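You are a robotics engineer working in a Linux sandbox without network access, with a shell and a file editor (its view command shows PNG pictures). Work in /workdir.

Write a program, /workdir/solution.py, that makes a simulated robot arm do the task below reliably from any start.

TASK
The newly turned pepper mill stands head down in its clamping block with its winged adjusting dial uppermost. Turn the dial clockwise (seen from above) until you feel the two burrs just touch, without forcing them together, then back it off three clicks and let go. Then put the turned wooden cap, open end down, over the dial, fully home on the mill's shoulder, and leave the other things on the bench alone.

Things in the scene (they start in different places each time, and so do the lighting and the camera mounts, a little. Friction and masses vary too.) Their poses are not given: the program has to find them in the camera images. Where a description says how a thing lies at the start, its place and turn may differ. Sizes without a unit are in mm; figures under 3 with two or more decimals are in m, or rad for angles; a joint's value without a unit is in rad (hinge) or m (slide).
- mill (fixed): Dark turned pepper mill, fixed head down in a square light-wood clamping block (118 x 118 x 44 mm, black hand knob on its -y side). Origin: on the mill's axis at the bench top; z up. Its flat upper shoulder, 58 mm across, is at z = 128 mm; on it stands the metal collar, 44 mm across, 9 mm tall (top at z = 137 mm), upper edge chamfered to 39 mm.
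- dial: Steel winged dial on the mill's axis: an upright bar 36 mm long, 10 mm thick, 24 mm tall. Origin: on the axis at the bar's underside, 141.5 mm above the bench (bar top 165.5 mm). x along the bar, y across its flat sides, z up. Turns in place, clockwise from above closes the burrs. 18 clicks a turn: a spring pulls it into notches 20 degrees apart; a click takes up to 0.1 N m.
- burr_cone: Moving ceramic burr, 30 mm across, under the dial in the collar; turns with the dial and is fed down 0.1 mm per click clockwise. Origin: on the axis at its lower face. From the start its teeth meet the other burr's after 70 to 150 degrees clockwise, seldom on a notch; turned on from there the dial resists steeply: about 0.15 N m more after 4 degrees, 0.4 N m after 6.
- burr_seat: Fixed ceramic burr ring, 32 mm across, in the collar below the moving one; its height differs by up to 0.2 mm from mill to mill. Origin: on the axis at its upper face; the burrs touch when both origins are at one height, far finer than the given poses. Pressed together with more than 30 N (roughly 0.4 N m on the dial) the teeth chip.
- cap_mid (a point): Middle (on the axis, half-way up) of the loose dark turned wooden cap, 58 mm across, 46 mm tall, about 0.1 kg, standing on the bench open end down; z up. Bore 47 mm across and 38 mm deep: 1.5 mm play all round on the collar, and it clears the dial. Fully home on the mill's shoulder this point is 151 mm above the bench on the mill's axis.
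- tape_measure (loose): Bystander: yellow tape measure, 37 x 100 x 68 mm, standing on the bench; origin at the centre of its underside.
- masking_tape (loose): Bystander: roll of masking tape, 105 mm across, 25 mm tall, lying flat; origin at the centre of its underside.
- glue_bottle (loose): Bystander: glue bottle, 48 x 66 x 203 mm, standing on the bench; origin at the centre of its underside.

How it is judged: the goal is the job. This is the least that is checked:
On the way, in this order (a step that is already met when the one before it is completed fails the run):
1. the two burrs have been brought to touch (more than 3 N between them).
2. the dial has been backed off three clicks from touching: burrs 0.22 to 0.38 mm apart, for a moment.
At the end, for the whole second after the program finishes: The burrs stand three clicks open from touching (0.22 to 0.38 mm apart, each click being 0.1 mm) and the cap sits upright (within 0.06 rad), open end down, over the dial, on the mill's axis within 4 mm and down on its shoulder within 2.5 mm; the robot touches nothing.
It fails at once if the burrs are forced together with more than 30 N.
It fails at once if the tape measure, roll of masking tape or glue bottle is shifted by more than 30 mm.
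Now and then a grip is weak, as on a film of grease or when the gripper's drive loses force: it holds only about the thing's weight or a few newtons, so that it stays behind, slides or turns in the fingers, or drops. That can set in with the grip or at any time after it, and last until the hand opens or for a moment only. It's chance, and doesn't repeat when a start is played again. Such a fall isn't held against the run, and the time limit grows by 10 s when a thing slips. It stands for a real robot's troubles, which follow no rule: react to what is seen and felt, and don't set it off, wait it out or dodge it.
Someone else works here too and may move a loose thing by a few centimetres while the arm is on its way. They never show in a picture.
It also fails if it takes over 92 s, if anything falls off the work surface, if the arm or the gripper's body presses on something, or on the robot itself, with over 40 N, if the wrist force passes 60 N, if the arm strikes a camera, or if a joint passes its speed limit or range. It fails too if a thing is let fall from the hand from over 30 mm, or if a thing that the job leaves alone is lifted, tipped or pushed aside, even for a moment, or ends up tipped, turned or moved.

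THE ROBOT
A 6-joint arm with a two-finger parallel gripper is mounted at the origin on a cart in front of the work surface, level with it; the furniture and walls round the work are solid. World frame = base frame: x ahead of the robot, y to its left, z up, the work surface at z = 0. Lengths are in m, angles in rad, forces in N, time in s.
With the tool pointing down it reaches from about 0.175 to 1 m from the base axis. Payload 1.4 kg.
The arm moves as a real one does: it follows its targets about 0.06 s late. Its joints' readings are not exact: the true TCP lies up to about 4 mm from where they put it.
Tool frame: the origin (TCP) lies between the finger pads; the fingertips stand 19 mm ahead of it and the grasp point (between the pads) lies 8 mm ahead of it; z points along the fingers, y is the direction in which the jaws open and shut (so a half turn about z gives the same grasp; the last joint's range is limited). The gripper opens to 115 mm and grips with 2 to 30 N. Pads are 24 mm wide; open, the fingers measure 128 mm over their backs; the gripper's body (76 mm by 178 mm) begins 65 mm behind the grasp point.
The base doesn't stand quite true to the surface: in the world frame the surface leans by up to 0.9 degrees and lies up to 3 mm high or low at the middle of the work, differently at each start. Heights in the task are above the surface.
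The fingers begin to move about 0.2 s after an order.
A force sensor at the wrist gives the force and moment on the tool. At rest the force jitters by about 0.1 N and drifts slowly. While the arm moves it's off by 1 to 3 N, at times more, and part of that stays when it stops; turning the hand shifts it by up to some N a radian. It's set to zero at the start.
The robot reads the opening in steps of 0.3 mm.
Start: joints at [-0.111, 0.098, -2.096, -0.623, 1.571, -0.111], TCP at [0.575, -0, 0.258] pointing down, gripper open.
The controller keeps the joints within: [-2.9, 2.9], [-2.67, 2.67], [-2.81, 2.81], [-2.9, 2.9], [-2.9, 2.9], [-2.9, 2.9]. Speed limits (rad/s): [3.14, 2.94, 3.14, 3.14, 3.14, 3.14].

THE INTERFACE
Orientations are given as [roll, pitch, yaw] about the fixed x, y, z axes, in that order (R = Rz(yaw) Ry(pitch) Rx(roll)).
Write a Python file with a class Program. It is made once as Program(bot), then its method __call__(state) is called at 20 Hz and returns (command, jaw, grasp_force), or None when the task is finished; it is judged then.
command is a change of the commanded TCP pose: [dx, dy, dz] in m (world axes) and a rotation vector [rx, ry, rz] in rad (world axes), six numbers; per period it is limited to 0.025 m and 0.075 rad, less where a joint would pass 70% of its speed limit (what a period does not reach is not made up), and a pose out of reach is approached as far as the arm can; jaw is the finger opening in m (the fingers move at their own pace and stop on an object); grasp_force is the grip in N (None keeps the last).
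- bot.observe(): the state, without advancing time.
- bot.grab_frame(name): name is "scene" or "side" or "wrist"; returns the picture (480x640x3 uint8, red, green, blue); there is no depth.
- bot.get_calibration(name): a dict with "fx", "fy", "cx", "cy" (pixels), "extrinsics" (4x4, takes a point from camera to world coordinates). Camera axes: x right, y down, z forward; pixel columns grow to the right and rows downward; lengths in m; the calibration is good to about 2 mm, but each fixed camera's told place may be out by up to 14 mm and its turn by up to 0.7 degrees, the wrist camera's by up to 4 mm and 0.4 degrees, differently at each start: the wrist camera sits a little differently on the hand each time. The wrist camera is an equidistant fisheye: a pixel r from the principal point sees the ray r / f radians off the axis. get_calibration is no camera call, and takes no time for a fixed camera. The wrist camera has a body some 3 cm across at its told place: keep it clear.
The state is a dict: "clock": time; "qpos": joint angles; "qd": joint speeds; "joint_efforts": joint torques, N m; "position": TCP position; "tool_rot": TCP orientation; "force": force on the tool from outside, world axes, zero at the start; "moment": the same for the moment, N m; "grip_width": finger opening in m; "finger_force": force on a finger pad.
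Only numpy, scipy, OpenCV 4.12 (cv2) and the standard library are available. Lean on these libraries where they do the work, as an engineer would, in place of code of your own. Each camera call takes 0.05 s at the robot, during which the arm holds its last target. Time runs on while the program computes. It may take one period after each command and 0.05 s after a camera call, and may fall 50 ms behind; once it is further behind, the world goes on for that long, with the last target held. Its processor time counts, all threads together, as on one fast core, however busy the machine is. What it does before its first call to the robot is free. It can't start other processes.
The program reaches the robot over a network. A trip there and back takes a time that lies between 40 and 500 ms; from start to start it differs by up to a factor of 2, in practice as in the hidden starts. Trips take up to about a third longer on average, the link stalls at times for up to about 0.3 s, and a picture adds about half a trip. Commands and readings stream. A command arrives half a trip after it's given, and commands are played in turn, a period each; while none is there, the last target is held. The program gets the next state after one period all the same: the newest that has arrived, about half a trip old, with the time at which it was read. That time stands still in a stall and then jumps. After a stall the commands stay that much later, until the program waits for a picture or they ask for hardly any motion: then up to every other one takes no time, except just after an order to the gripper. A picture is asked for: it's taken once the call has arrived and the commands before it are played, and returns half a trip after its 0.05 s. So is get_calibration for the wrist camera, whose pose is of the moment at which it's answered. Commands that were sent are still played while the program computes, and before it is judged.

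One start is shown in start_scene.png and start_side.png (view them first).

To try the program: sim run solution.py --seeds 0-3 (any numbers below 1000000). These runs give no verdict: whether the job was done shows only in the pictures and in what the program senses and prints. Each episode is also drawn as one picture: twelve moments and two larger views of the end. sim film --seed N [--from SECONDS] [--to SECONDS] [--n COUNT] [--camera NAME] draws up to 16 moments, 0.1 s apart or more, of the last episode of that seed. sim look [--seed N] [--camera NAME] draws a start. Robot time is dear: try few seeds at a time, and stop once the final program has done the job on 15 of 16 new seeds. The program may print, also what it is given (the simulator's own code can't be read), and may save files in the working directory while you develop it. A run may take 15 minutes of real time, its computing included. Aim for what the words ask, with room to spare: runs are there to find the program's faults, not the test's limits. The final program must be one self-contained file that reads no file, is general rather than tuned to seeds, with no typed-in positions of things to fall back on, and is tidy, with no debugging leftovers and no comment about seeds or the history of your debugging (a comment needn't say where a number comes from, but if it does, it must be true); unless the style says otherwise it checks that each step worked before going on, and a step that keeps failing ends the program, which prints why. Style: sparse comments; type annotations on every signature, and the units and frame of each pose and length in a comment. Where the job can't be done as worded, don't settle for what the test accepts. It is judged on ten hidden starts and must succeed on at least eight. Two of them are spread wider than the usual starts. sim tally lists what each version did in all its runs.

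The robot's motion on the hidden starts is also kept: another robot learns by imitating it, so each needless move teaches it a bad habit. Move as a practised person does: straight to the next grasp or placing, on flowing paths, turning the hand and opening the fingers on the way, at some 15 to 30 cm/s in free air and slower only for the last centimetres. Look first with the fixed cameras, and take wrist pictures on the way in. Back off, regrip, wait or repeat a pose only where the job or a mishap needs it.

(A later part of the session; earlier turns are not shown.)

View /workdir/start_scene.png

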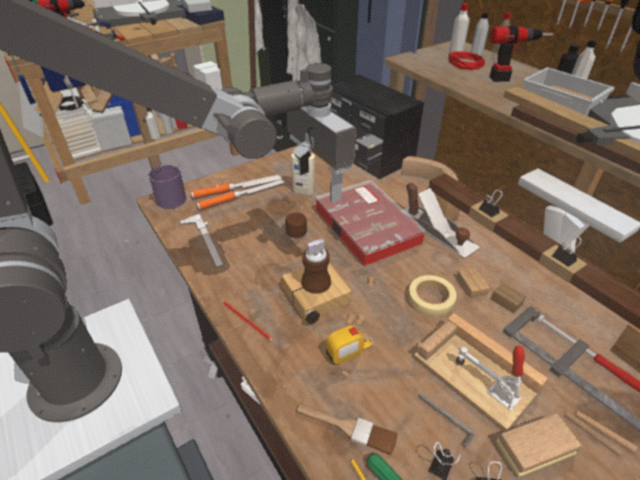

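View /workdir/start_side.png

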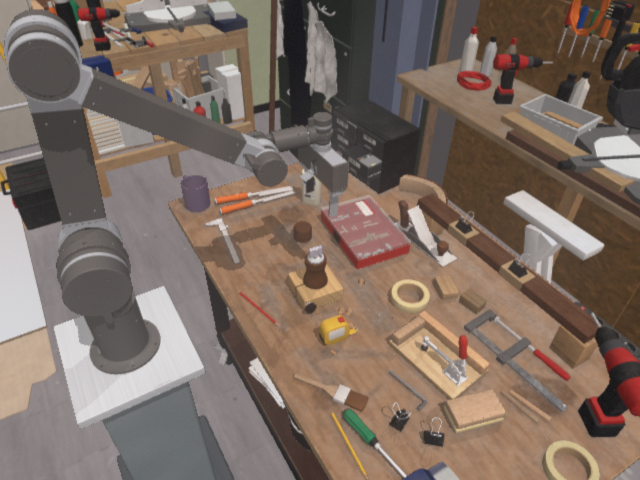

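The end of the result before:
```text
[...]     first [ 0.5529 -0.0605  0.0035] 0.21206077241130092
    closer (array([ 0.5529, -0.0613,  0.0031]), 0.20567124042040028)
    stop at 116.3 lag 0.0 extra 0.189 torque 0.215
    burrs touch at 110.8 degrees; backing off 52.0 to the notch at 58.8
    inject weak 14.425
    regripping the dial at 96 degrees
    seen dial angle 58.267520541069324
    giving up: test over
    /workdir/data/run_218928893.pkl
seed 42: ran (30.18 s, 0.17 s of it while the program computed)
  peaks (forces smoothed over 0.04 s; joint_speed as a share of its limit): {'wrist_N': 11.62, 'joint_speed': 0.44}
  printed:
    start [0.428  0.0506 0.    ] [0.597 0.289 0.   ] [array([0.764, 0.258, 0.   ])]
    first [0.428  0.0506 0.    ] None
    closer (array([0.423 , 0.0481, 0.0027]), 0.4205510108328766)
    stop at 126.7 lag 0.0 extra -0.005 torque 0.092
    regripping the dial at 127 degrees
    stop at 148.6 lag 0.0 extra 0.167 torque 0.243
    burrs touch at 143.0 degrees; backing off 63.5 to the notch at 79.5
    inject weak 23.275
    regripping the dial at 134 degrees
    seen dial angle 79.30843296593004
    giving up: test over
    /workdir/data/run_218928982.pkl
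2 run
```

```bash
cd /workdir; cp solution.py solution_dbg.py; sed -i '/#DBG/d' solution.py; awk 'length>120{print FNR": "length}' solution.py; wc -l solution.py; sed -n '330,900p' solution.py
```

```text
965 solution.py

def covers_dial(view: View, mill: Array) -> bool:
    """Whether dark wood is seen in place of the dial of the mill at that foot point (m, world)."""
    return view.read(view.wood, rings((0.008, BAR_TOP_Z), (0.015, 0.15), count=8) + mill).mean() > 0.7


def cap_channel(view: View) -> Array:
    """High on the cap, with its dark grooves filled in."""
    tone = 200 * np.clip(view.tone, -0.03, 0.25)
    return cv2.GaussianBlur(cv2.morphologyEx(tone, cv2.MORPH_CLOSE, np.ones((7, 7))), (0, 0), 0.7)


def measure_cap(view: View, near: Array) -> tuple[Array, float]:
    """The centre of an upright cap's rim (m, world) and the quality of the fit.

    From steeply above, the dark grooves hide the rim, so the outline's lower end is left free."""
    lower_end = np.outer(CAP[:, 2] < 0.01, UP)
    params, quality = fit_outline(view, cap_channel(view), lambda p: [CAP + p[:3] + p[3] * lower_end],
                                  np.r_[near, 0.002], np.array([0.01, 0.01, 0.002, 0.003]), (10, 5, 3))
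    return params[:3], quality


def measure_loose_cap(view: View, near: Array) -> tuple[Array, Array] | None:
    """The cap's middle (m, world) and the direction from its open to its closed end, however it lies."""
    rim, quality = measure_cap(view, near)
    open_up = view.read(view.wood, rings((0.006, CAP_HEIGHT), (0.013, CAP_HEIGHT), count=8) + rim).mean() < 0.4
    standing = (rim + UP * CAP_HEIGHT / 2, -UP if open_up else UP)
    if quality > 0.8:
        return standing

    def lying(p: Array, points: Array) -> Array:
        return Rotation.from_euler("yz", [np.pi / 2, p[3]]).apply(points - UP * CAP_HEIGHT / 2) + p[:3]

    channel = cap_channel(view)
    pose, share = np.r_[near + UP * CAP_WIDTH / 2, 0.0], 0.0
    for azimuth in np.arange(10) * np.pi / 5:
        fit = fit_outline(view, channel, lambda p: [lying(p, CAP)], np.r_[pose[:2], near[2] + CAP_WIDTH / 2, azimuth],
                          np.array([0.01, 0.01, 0.002, 0.4]), (14, 7, 3))
        pose, share = max((pose, share), fit, key=lambda f: f[1])
    if share < max(quality + 0.05, 0.6):
        return standing if quality > 0.5 else None

    def groove_tone(heading: float) -> float:
        """Two dark grooves run round the cap nearer its open end."""
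        bands = [lying(np.r_[pose[:3], heading], rings((CAP_WIDTH / 2, z))) for z in np.arange(0.007, 0.019, 0.0005)]
        return min(view.read(view.tone, band[band[:, 2] > pose[2] + 0.022]).mean() for band in bands)

    closed_end = min(pose[3], pose[3] + np.pi, key=groove_tone)
    return pose[:3], np.array([np.cos(closed_end), np.sin(closed_end), 0.0])


def measure_held_cap(view: View, tool: Array, pitch: float) -> tuple[Array, float]:
    """The held cap's rim centre (m, tool frame) and the hand pitch (rad) that sets it upright.

    The cap is taken to be upright at the present pitch unless it is clearly seen to have turned."""
    def held(p: Array, points: Array) -> Array:
        return Rotation.from_euler("xy", [np.pi, p[2]]).apply(points - UP * CAP_HEIGHT / 2) + [p[0], 0, p[1]]

    def parts(p: Array) -> list[Array]:
        return [held(p, CAP) @ tool[:3, :3].T + tool[:3, 3]]

    channel = cap_channel(view)
    middle = CAP_GRASP_Z - CAP_HEIGHT / 2
    best = expected = np.array([middle * np.sin(pitch), middle * np.cos(pitch), pitch])
    best_quality = 0.45
    for slip in product((0, -0.4, 0.4), (0, -0.012, 0.012), (0, 0.012, 0.024)):
        params, quality = fit_outline(view, channel, parts, expected + np.roll(slip, -1),
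                                      np.array([0.01, 0.01, 0.1]), (14, 6, 3))
        if quality > best_quality:
            best, best_quality = params, quality
        if best_quality > 0.65:
            break
    if abs(best[2] - pitch) < 0.1:
        best[2] = pitch
    return held(best, np.zeros(3)), float(best[2])


# ---------------------------------------------------------------- moving

PERIOD = 0.05  # s
SPEED, ACCELERATION = 0.27, 0.8  # m/s, m/s^2
YAW_SPEED, PITCH_SPEED = 1.42, 0.55  # rad/s
WRIST_RANGE = 2.86  # rad, kept to by the last joint


def plan(poses: list[Array], creep: float, taper: float) -> Array:
    """One pose per period along a rounded path.

    The speed falls off as taper (1/s) times the distance left, down to creep (m/s)."""
    degree = min(2, len(poses) - 1)
    knots = np.r_[[0] * degree, np.linspace(0, 1, len(poses) - degree + 1), [1] * degree]
    path = BSpline(knots, np.array(poses), degree)(np.linspace(0, 1, 300))
    change = np.diff(path, axis=0) * [1, 1, 1, SPEED / YAW_SPEED, SPEED / PITCH_SPEED]
    length = np.linalg.norm(change, axis=1) + 1e-9
    run = np.r_[0, np.cumsum(length)]
    bend = np.linalg.norm(np.diff(change / length[:, None], axis=0), axis=1) / length[1:] + 1e-6
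    limit = np.minimum(np.r_[0, np.sqrt(1.5 * ACCELERATION / bend), 0],
                       np.clip(taper * (run[-1] - run - 0.004), creep, SPEED))
    pace = np.sqrt((limit ** 2 + 2 * ACCELERATION * np.abs(run[:, None] - run)).min(1))
    times = np.r_[0, np.cumsum(2 * length / (pace[1:] + pace[:-1]))]
    ticks = np.linspace(0, times[-1], int(np.ceil(times[-1] / PERIOD)) + 1)[1:]
    return np.column_stack([np.interp(ticks, times, column) for column in path.T])


class Arm:
    """The robot: its commanded pose, its latest state and its cameras."""

    def __init__(self, bot: Any) -> None:
        self.bot = bot
        self.state = bot.observe()
        self.pose = np.r_[self.state["position"], self.yaw, 0.0]  # as commanded; see tool_rotation
        self.opening = 0.115  # m, as commanded
        self.grip = 10.0  # N, as commanded
        self.rest_force = np.zeros(3)  # N, world
        self.lens = bot.get_calibration("wrist")
        self.mount = np.linalg.inv(self.tool) @ self.lens["extrinsics"]  # 4x4, camera to tool, m
        self.mount_corrected = False

    @property
    def tool(self) -> Array:
        """4x4, tool to world as read; m."""
        frame = np.eye(4)
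        frame[:3, :3] = Rotation.from_euler("xyz", self.state["tool_rot"]).as_matrix()
        frame[:3, 3] = self.state["position"]
        return frame

    @property
    def yaw(self) -> float:
        """The hand's yaw as read (rad, world), counted on past a half turn as the last joint's is."""
        joints = self.state["qpos"]
        return nearest(self.state["tool_rot"][2], joints[0] - joints[5], 2 * np.pi)

    @property
    def width(self) -> float:
        """The finger opening as read; m."""
        return self.state["grip_width"]

    @property
    def force(self) -> Array:
        """The contact force on the hand; N, world."""
        return self.state["force"] - self.rest_force

    def middle_yaw(self, place: Array) -> float:
        """The yaw (rad, world) that centres the last joint with the TCP over a place (m, world)."""
        here = self.state["position"]
        offset = np.hypot(*here[:2]) * np.sin(np.arctan2(here[1], here[0]) - self.state["qpos"][0])
        return float(np.arctan2(place[1], place[0]) - np.arcsin(offset / np.hypot(*place[:2])))

    def give(self) -> Array:
        """This period's shift (m, world) that eases the contact force; the arm is softest sideways."""
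        excess = self.force - np.clip(self.force, -2.5, 2.5)
        return np.clip(excess * [5e-6, 1.2e-5, 5e-6], -2e-4, 2e-4)

    def step(self, pose: Array) -> Command:
        turn = (tool_rotation(pose) * tool_rotation(self.pose).inv()).as_rotvec()
        change = np.r_[pose[:3] - self.pose[:3], turn]
        self.pose = pose.copy()
        return change, self.opening, self.grip

    def wait(self, done: Callable[[], bool], seconds: float) -> Steps:
        """Holds the pose; returns whether the condition came about in time."""
        for _ in range(round(seconds / PERIOD)):
            yield self.step(self.pose)
            if done():
                return True
        return False

    def move(self, *poses: Array, creep: float = SPEED, taper: float = 6.0,
             stop: Callable[[], bool] = lambda: False) -> Steps:
        """Returns whether the path was finished without the stop condition arising."""
        for pose in plan([self.pose, *poses], creep, taper):
            if stop():
                return False
            yield self.step(pose)
        return True

    def grasp(self, width: float, grip: float) -> Steps:
        """Closes on a thing of that width (m), again if the grip (N) is weak; returns whether it holds."""
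        for _ in range(3):
            self.opening, self.grip = 0.0, grip
            firm = yield from self.wait(lambda: self.state["finger_force"] > 0.7 * grip, 1.2)
            if abs(self.width - width) > 0.006:
                return False
            if firm:
                return True
            print("the grip is weak; gripping again")
            yield from self.open(width + 0.02, width + 0.014)
        return False

    def open(self, opening: float, enough: float) -> Steps:
        """Orders an opening and waits until the fingers have passed a smaller one; m."""
        self.opening = opening
        if self.width < enough and not (yield from self.wait(lambda: self.width >= enough, 2.5)):
            raise Failure("the fingers do not open")

    def fixed_views(self) -> list[View]:
        lenses = {name: self.bot.get_calibration(name) for name in ("scene", "side")}
        return [View(self.bot.grab_frame(name), lens, lens["extrinsics"]).classify()
                for name, lens in lenses.items()]

    def wrist_view(self, mask_fingers: bool = True) -> View:
        image = self.bot.grab_frame("wrist")
        self.state = self.bot.observe()
        if np.linalg.norm(self.state["position"] - self.pose[:3]) > 0.02:  # the controller fell short
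            self.pose[:4] = *self.state["position"], self.yaw
        if not self.mount_corrected:
            self.mount = correct_mount(image, self.lens, self.mount, self.width)
            self.mount_corrected = True
        return hand_view(image, self.lens, self.tool, self.mount, self.width, mask_fingers)

    def zero_force(self) -> None:
        self.rest_force = self.state["force"].copy()


# ---------------------------------------------------------------- the dial

CLICK = 20.0  # degrees
QUICK_TURN, LONGEST_TURN = 56.0, 175.0  # degrees: sure to be free, and sure to be too far
QUICK_RATE, FEEL_RATE, BACK_RATE = 20.0, 8.0, 30.0  # degrees/s
FEEL_GRIP, BACK_GRIP = 9.0, 12.0  # N; the light grip is levered open before the burrs can chip
SUSPECT_TORQUE, TOUCH_TORQUE = 0.105, 0.115  # N m above the clicks' own
WIND_UP = 8.0  # degrees per N m by which the pads give
PAD_LEVER = 0.022  # m of opening per rad by which the bar lies askew in the fingers


class Dial:
    """Turns the dial by feel. Angles are in degrees, clockwise from where it was first gripped."""

    def __init__(self, arm: Arm) -> None:
        self.arm = arm
        self.first_yaw = arm.pose[3]  # rad, world
        self.bar_width = BAR_WIDTH  # m, as the fingers read it
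        self.angles: list[float] = []
        self.torques: list[float] = []  # N m, resisting a clockwise turn
        self.residuals: list[float] = []  # N m, beyond what the clicks explain
        self.extras: list[float] = []  # N m, the same without the sensor's drift
        self.clock = -1.0  # s, of the last reading noted
        self.regrips = 0

    @property
    def target(self) -> float:
        return float(np.degrees(self.first_yaw - self.arm.pose[3]))

    @property
    def hand(self) -> float:
        return float(np.degrees(self.first_yaw - self.arm.yaw))

    @property
    def lag(self) -> float:
        """How far the dial trails the hand, judged by how far it has levered the fingers open."""
        return float(np.degrees(max(self.arm.width - self.bar_width, 0.0) / PAD_LEVER))

    def turn(self, angle: float) -> Command:
        return self.arm.step(self.arm.pose + np.r_[self.arm.give(), -np.radians(angle), 0.0])

    def grasp(self) -> Steps:
        if not (yield from self.arm.grasp(BAR_WIDTH, FEEL_GRIP)):
            raise Failure("the dial cannot be gripped")

    def regrip(self, angle: float, half_turn: bool = False) -> Steps:
        """Lets go and takes the dial afresh at that angle, from its other side if asked."""
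        self.regrips += 1
        if self.regrips > 5:
            raise Failure("the dial keeps slipping")
        print(f"regripping the dial at {angle:.0f} degrees")
        yield from self.arm.open(*((0.06, 0.05) if half_turn else (0.032, 0.028)))
        self.first_yaw += np.pi * half_turn
        yield from self.arm.move(at(self.arm.pose, 0.0, self.first_yaw - np.radians(angle)))
        yield from self.grasp()

    def note(self) -> None:
        """Records a new reading and sets it against earlier clicks at the same phase."""
        if self.arm.state["clock"] == self.clock:
            return
        self.clock = self.arm.state["clock"]
        angle, torque = self.hand - self.lag, float(self.arm.state["moment"][2])
        angles = np.array(self.angles)
        residual = drift = 0.0
        if angle > 2 * CLICK:
            earlier = (angles > 1.0) & (angles < angle - CLICK / 2)
            weights = np.exp(-0.5 * (nearest(angles[earlier], angle, CLICK) - angle) ** 2) + 1e-9
            residual = torque - np.average(np.array(self.torques)[earlier], weights=weights)
            lately = np.array(self.residuals)[(angles > angle - 28.0) & (angles < angle - 8.0)]
            drift = np.median(np.r_[lately, 0.0])  # the sensor's zero shifts as the hand turns
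        self.angles.append(angle)
        self.torques.append(torque)
        self.residuals.append(residual)
        self.extras.append(residual - drift)

    def settle(self) -> Steps:
        """Lets the readings catch up with the turn already ordered."""
        for _ in range(30):
            if abs(self.target - self.hand) < 0.3:
                return
            yield self.turn(0.0)
            self.note()

    def find_touch(self) -> Steps:
        """Turns clockwise until the burrs are felt; returns the angle at which they meet."""
        rate = 0.0
        while self.hand < LONGEST_TURN:
            self.note()
            self.bar_width = min(self.bar_width, self.arm.width)
            suspect = self.hand > QUICK_TURN and np.mean(self.extras[-3:]) > SUSPECT_TORQUE
            at_limit = self.arm.pose[3] < self.arm.state["qpos"][0] - WRIST_RANGE
            if suspect or self.lag > 4.0 or at_limit:
                yield from self.settle()
                extra, torque = np.mean(self.extras[-3:]), np.mean(self.torques[-3:])
                if self.hand > QUICK_TURN and (extra > TOUCH_TORQUE or (self.lag > 2.5 and torque > 0.21)):
                    pressed = 4.0 * (max(extra, TOUCH_TORQUE) / 0.14) ** 0.4
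                    return self.hand - self.lag - WIND_UP * (torque - np.median(self.torques)) - pressed
                if self.lag > 3.0 or at_limit:
                    yield from self.regrip(self.hand - self.lag, at_limit)
            rate = min(rate + 5.0, QUICK_RATE if self.target < QUICK_TURN else FEEL_RATE)
            room = 0.45 * rate - (self.target - self.hand)  # never run far ahead of stale readings
            yield self.turn(np.clip(room, 0.0, rate * PERIOD))
        raise Failure("the burrs were never felt to touch")

    def notch(self, touch: float) -> float:
        """The angle of a notch: the dial is drawn on just before one and held back just after."""
        angles, torques = np.array(self.angles), np.array(self.torques)
        free = (angles > 1.0) & (angles < touch - 2.0)
        phases = np.arange(0.0, CLICK, 0.25)
        past = nearest(angles[free] - phases[:, None], 0.0, CLICK)
        return float(phases[np.corrcoef(torques[free], past * np.exp(-past ** 2 / 18))[0, 1:].argmax()])

    def back_off(self, goal: float) -> Steps:
        """Turns anticlockwise to the goal and checks that the dial came along."""
        while True:
            start, rate = self.target, 0.0
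            while self.target > goal + 0.01:
                if start - self.hand > 10.0:
                    self.arm.grip = BACK_GRIP
                    if self.lag > 5.0:
                        break
                rate = min(rate + 10.0, BACK_RATE, 4.0 + 6.0 * (self.target - goal))
                yield self.turn(-min(rate * PERIOD, self.target - goal))
            yield from self.settle()
            if self.lag < 2.0 and abs(self.hand - goal) < 1.0:
                return
            yield from self.regrip(self.hand + self.lag)

    def set(self) -> Steps:
        yield from self.grasp()
        self.bar_width = self.arm.width
        touch = yield from self.find_touch()
        goal = nearest(self.notch(touch), touch - 3 * CLICK, CLICK)
        print(f"burrs touch at {touch:.1f} degrees; backing off {touch - goal:.1f} to the notch at {goal:.1f}")
        yield from self.back_off(goal)


# ---------------------------------------------------------------- the job

# TCP heights in m above the bench.
DIAL_LOOK_Z, DIAL_GRASP_Z, TRAVEL_Z, CARRY_Z = 0.215, 0.167, 0.23, 0.235
CAP_LOOK_Z, CAP_GRASP_Z = 0.095, 0.034
CAP_GRIP = 12.0  # N
LEAN = np.radians(35)  # the most hand pitch that keeps the wrist well off the bench


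class Program:
    def __init__(self, bot: Any) -> None:
        self.arm = Arm(bot)
        self.mill = np.zeros(3)  # m, world: on its axis at the bench top
        self.bottles: list[Array] = []  # m, world: foot points of tall things to keep clear of
        self.overview: list[View] = []
        self.cap_start = np.zeros(3)  # m, world: where the cap first stood, so clear bench
        self.steps = self.run()

    def __call__(self, state: dict[str, Any]) -> Command | None:
        self.arm.state = state
        return next(self.steps, None)

    def run(self) -> Steps:
        try:
            fixed = self.arm.fixed_views()
            self.overview = [self.arm.wrist_view()]
            self.mill = spot_mill(fixed)
            if self.mill is None:
                raise Failure("the mill is not to be seen")
            seen = measure_dial(self.overview[0], self.mill)
            self.mill = seen[0] if seen else self.mill
            cap = spot_cap(fixed + self.overview, grid(*SEARCH_AREA, 0.009), self.mill)
            self.cap_start = self.mill if cap is None else cap
            self.bottles = spot_bottles(self.overview[0], self.mill)
            yield from self.reach_dial(seen[1] if seen else None)
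            yield from Dial(self.arm).set()
            yield from self.arm.open(0.105, 0.025)
            yield from self.put_cap_on(cap)
            print("done: dial set and cap home")
        except Failure as failure:
            print(f"giving up: {failure}")

    def dial_yaw(self, bar: float) -> float:
        """The hand yaw (rad, world) for a bar yaw that leaves the wrist room to turn clockwise."""
        return nearest(bar, self.arm.middle_yaw(self.mill) + WRIST_RANGE - np.pi / 2, np.pi)

    def reach_dial(self, bar: float | None) -> Steps:
        """Brings the fingers down astride the dial; bar is its yaw (rad, world), if already seen."""
        arm = self.arm
        yaw = arm.pose[3] if bar is None else self.dial_yaw(bar)
        arm.opening = 0.075
        for extra in (0.0, 0.4, -0.4):
            yield from arm.move(at(self.mill, DIAL_LOOK_Z, np.clip(yaw + extra, -2.5, 2.5) if extra else yaw))
            view = arm.wrist_view()
            closer = measure_dial(view, self.mill)
            if closer:
                break
        else:
            raise Failure("the dial is not to be seen")
        self.overview.append(view)
        self.mill = closer[0]
        yaw = nearest(closer[1], yaw, np.pi)
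        if not -0.45 < yaw - arm.middle_yaw(self.mill) < WRIST_RANGE + 0.02 or bar is None:
            yaw = self.dial_yaw(closer[1])
        arm.zero_force()
        arm.opening = 0.03
        way = [at(self.mill, height, yaw) for height in (BAR_TOP_Z + 0.038, BAR_TOP_Z + 0.018, DIAL_GRASP_Z)]
        if not (yield from arm.move(*way, creep=0.04, stop=lambda: arm.force[2] > 12.0)):
            raise Failure("the fingers struck the mill")

    def clearance(self, poses: Array) -> Array:
        """The hand's gap (m) from the mill and the bottle at each pose."""
        heights = np.linspace(0.02, 0.18, 9)
        columns = [(self.mill, heights[:-1], 0.033)]
        columns += [(foot, heights, np.where(heights < 0.15, 0.038, 0.028)) for foot in self.bottles]
        turns = tool_rotation(poses).as_matrix()
        back = np.cross(np.cross(UP, poses[:, :3]), turns[:, :, 2])
        back *= WRIST_LENGTH / np.linalg.norm(back, axis=1, keepdims=True)
        wrist = (poses[:, :3] - WRIST_HEIGHT * turns[:, :, 2])[:, None] + np.linspace(0, 1, 4)[:, None] * back[:, None]
        gaps = []
        for foot, levels, radii in columns:
            axis = foot + np.outer(levels, UP)
            points = ((axis - poses[:, None, :3]) @ turns)[:, :, None]
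            outside = points - np.clip(points, HAND_BOXES[:, 0], HAND_BOXES[:, 1])
            gaps.append((np.linalg.norm(outside, axis=3).min(2) - radii).min(1))
            to_wrist = np.linalg.norm(axis[:, None] - wrist[:, None], axis=3).min(2) - radii - WRIST_RADIUS
            gaps.append(np.where(poses[:, 4] == 0, np.inf, to_wrist.min(1)))  # upright, it passes overhead
        return np.min(gaps, axis=0)

    def crowding(self, poses: Array, views: list[View], margin: float) -> Array:
        """A cost per pose for clutter under the hand and for less than the margin (m) around it."""
        spots = np.einsum("aij,pj->api", tool_rotation(poses).as_matrix(), HAND_UNDERSIDE) + poses[:, None, :3]
        clutter = sum(view.read(view.clutter, spots) for view in views)
        clutter /= sum(view.read(view.clear * (1 - view.wood), spots) for view in views) + 0.3
        hits = (clutter * (spots[..., 2] < self.mill[2] + 0.06)).sum(1)
        return np.maximum(hits - 1.0, 0.0) + 8 * np.maximum(1 - self.clearance(poses) / margin, 0.0)

    def turning_cost(self, place: Array, yaws: Array, reserve: float) -> Array:
        """A cost for turning to each yaw (rad, world) at a place (m, world); reserve is of wrist range (rad)."""
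        here = self.arm.pose
        turns = yaws - here[3]
        cost = np.where(np.abs(yaws - self.arm.middle_yaw(place)) < WRIST_RANGE - reserve, np.abs(turns), np.inf)
        if here[2] < place[2] + 0.15:  # already down among things, so the turn itself must be clear
            sweep = np.radians(np.arange(-320, 321, 8))
            blocked = sweep[self.clearance(here + np.outer(sweep, [0, 0, 0, 1, 0])) < 0.005]
            cost += 50 * ((turns >= blocked[blocked > 0].min(initial=np.inf))
                          | (turns <= blocked[blocked < 0].max(initial=-np.inf)))
        return cost

    def cap_grasp(self, cap: Array, views: list[View], margin: float) -> Array:
        """The grasp pose for the cap (m, world) that takes least turning and leaves the hand a margin (m)."""
        yaws = self.arm.pose[3] + np.radians(np.arange(-320, 321, 8))
        poses = np.array([at(cap, CAP_GRASP_Z, yaw, pitch) for yaw, pitch in product(yaws, (0.0, -0.3, 0.3))])
        cost = self.turning_cost(cap, poses[:, 3], 0.1) + 5 * np.abs(poses[:, 4]) + self.crowding(poses, views, margin)
        return poses[cost.argmin()]

    def travel(self, goal: Array) -> Steps:
        """Moves to a pose, over the top of everything unless it is close by."""
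        here = self.arm.pose
        if np.linalg.norm(goal[:2] - here[:2]) < 0.04 and abs(goal[3] - here[3]) < 0.3:
            yield from self.arm.move(goal)
            return
        top = self.mill[2] + TRAVEL_Z
        yield from self.arm.move(np.r_[here[:2], max(top, here[2]), here[3:]], np.r_[goal[:2], top, goal[3:]], goal)

    def search_cap(self, view: View) -> Steps:
        """Returns where the cap now is (m, world), rising for a wider look if the hand hides it."""
        arm = self.arm
        places = grid(*SEARCH_AREA, 0.007) + UP * self.mill[2]
        cap = spot_cap([view], places, self.mill, 0.65)
        if cap is None:
            arm.opening = 0.115
            vantage = at(self.cap_start, 0.3, arm.middle_yaw(self.cap_start)) - [0.06, 0, 0, 0, 0]
            yield from arm.move(np.r_[arm.pose[:2], vantage[2], arm.pose[3:]], vantage)
            view = arm.wrist_view()
            cap = spot_cap([view], places, self.mill, 0.6)
        if cap is None:
            cap = spot_cap([view, *arm.fixed_views()], places, self.mill)
        if cap is None:
            raise Failure("the cap is not to be seen")
        return cap

    def holding(self) -> bool:
        return abs(self.arm.width - CAP_WIDTH) < 0.006

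    def grip_cap(self, grasp: Array) -> Steps:
        """Comes down around the cap to the grasp pose; returns whether it is held."""
        arm = self.arm
        arm.zero_force()
        arm.opening = 0.082
        way = [at(grasp, height, *grasp[3:]) for height in (0.048, 0.03, 0.0)]
        if not (yield from arm.move(*way, creep=0.05, stop=lambda: arm.force[2] > 8.0)):
            print("a finger struck something")
            return False
        return (yield from arm.grasp(CAP_WIDTH, CAP_GRIP))

    def roll_cap(self, middle: Array, axis: Array, views: list[View]) -> Steps:
        """Tips a fallen cap onto its next face toward upright, or first moves it to where there is room.

        middle is in m and axis points to the closed end, world. Returns its new place (m, world),
        or None if it was lost."""
        arm = self.arm

        def holding_pose(point: Array, yaw: float, pitch: float) -> Array:
            pose = at(point, 0.0, yaw, pitch)
            pose[:3] -= tool_rotation(pose).apply(UP * 0.01)
            return pose

        headings = np.arange(24) * np.pi / 12 if axis[2] else [np.arctan2(axis[1], axis[0])]
        ways = ((0.0, LEAN), (np.pi, -LEAN), (0.0, 0.0), (np.pi, 0.0))
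        grasps = np.array([holding_pose(middle, nearest(heading + reverse, arm.middle_yaw(middle), 2 * np.pi), pitch)
                           for heading, (reverse, pitch) in product(headings, ways)])
        cost = 0.2 * self.turning_cost(middle, grasps[:, 3], 0.4) + self.crowding(grasps, views, 0.025)
        grasp = grasps[(cost + 3.0 * (grasps[:, 4] == 0)).argmin()]

        tilt = 2 * abs(grasp[4]) + (0.0 if axis[2] else np.pi / 2)  # of its axis from the vertical
        height = (CAP_HEIGHT * abs(np.cos(tilt)) + CAP_WIDTH * abs(np.sin(tilt))) / 2
        spots = grid_around(np.r_[self.cap_start[:2], self.mill[2]], 0.1, 0.02)
        cost = 10 * np.linalg.norm(spots - self.cap_start, axis=1)
        for pitch in (LEAN, -LEAN):
            poses = np.array([holding_pose(s + UP * CAP_WIDTH / 2, arm.middle_yaw(s), pitch) for s in spots])
            cost += self.crowding(poses, views, 0.04)
        spot = spots[cost.argmin()]
        down = holding_pose(spot + UP * height, arm.middle_yaw(spot), -grasp[4])

        if abs(grasp[3] - arm.pose[3]) > 0.3:
            yield from self.travel(at(middle, 0.085, *grasp[3:]))
        if (yield from self.grip_cap(grasp)):
            nearby = np.linalg.norm(down[:2] - grasp[:2]) < 0.05 and abs(down[3] - grasp[3]) < 0.3
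            top = self.mill[2] + (0.08 if nearby else TRAVEL_Z + 0.02)
            yield from arm.move(np.r_[grasp[:2], top, grasp[3:]], np.r_[down[:2], top, down[3:]],
                                at(down, 0.015, *down[3:]), stop=lambda: not self.holding())
        if not self.holding():
            return None
        arm.zero_force()
        yield from arm.move(at(down, -0.002, *down[3:]), creep=0.02, taper=2.5, stop=lambda: arm.force[2] > 4.0)
        yield from arm.open(0.105, 0.07)
        yield from arm.move(at(arm.pose, 0.04, *arm.pose[3:]), at(spot, CAP_LOOK_Z, arm.pose[3]))
        return spot

    def fetch_cap(self, cap: Array) -> Steps:
        """Looks at the cap from just above, rights it if it has fallen over and returns whether it is held."""
        for _ in range(5):
            self.arm.opening = 0.105
            yield from self.travel(at(cap, CAP_LOOK_Z, *self.cap_grasp(cap, self.overview, 0.035)[3:]))
            view = self.arm.wrist_view()
            near = spot_cap([view], grid_around(np.r_[cap[:2], self.mill[2]], 0.08, 0.003), self.mill)
            seen = None if near is None else measure_loose_cap(view, near)
            if seen is None:
                return False
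            (middle, axis), views = seen, [view, *self.overview]
            if axis[2] > 0:
                return (yield from self.grip_cap(self.cap_grasp(middle - UP * CAP_HEIGHT / 2, views, 0.02)))
            print("the cap has fallen over; righting it")
            cap = yield from self.roll_cap(middle, axis, views)
            if cap is None:
                return False
        raise Failure("the cap could not be stood up")

    def lower_cap(self, home: Array) -> Steps:
```

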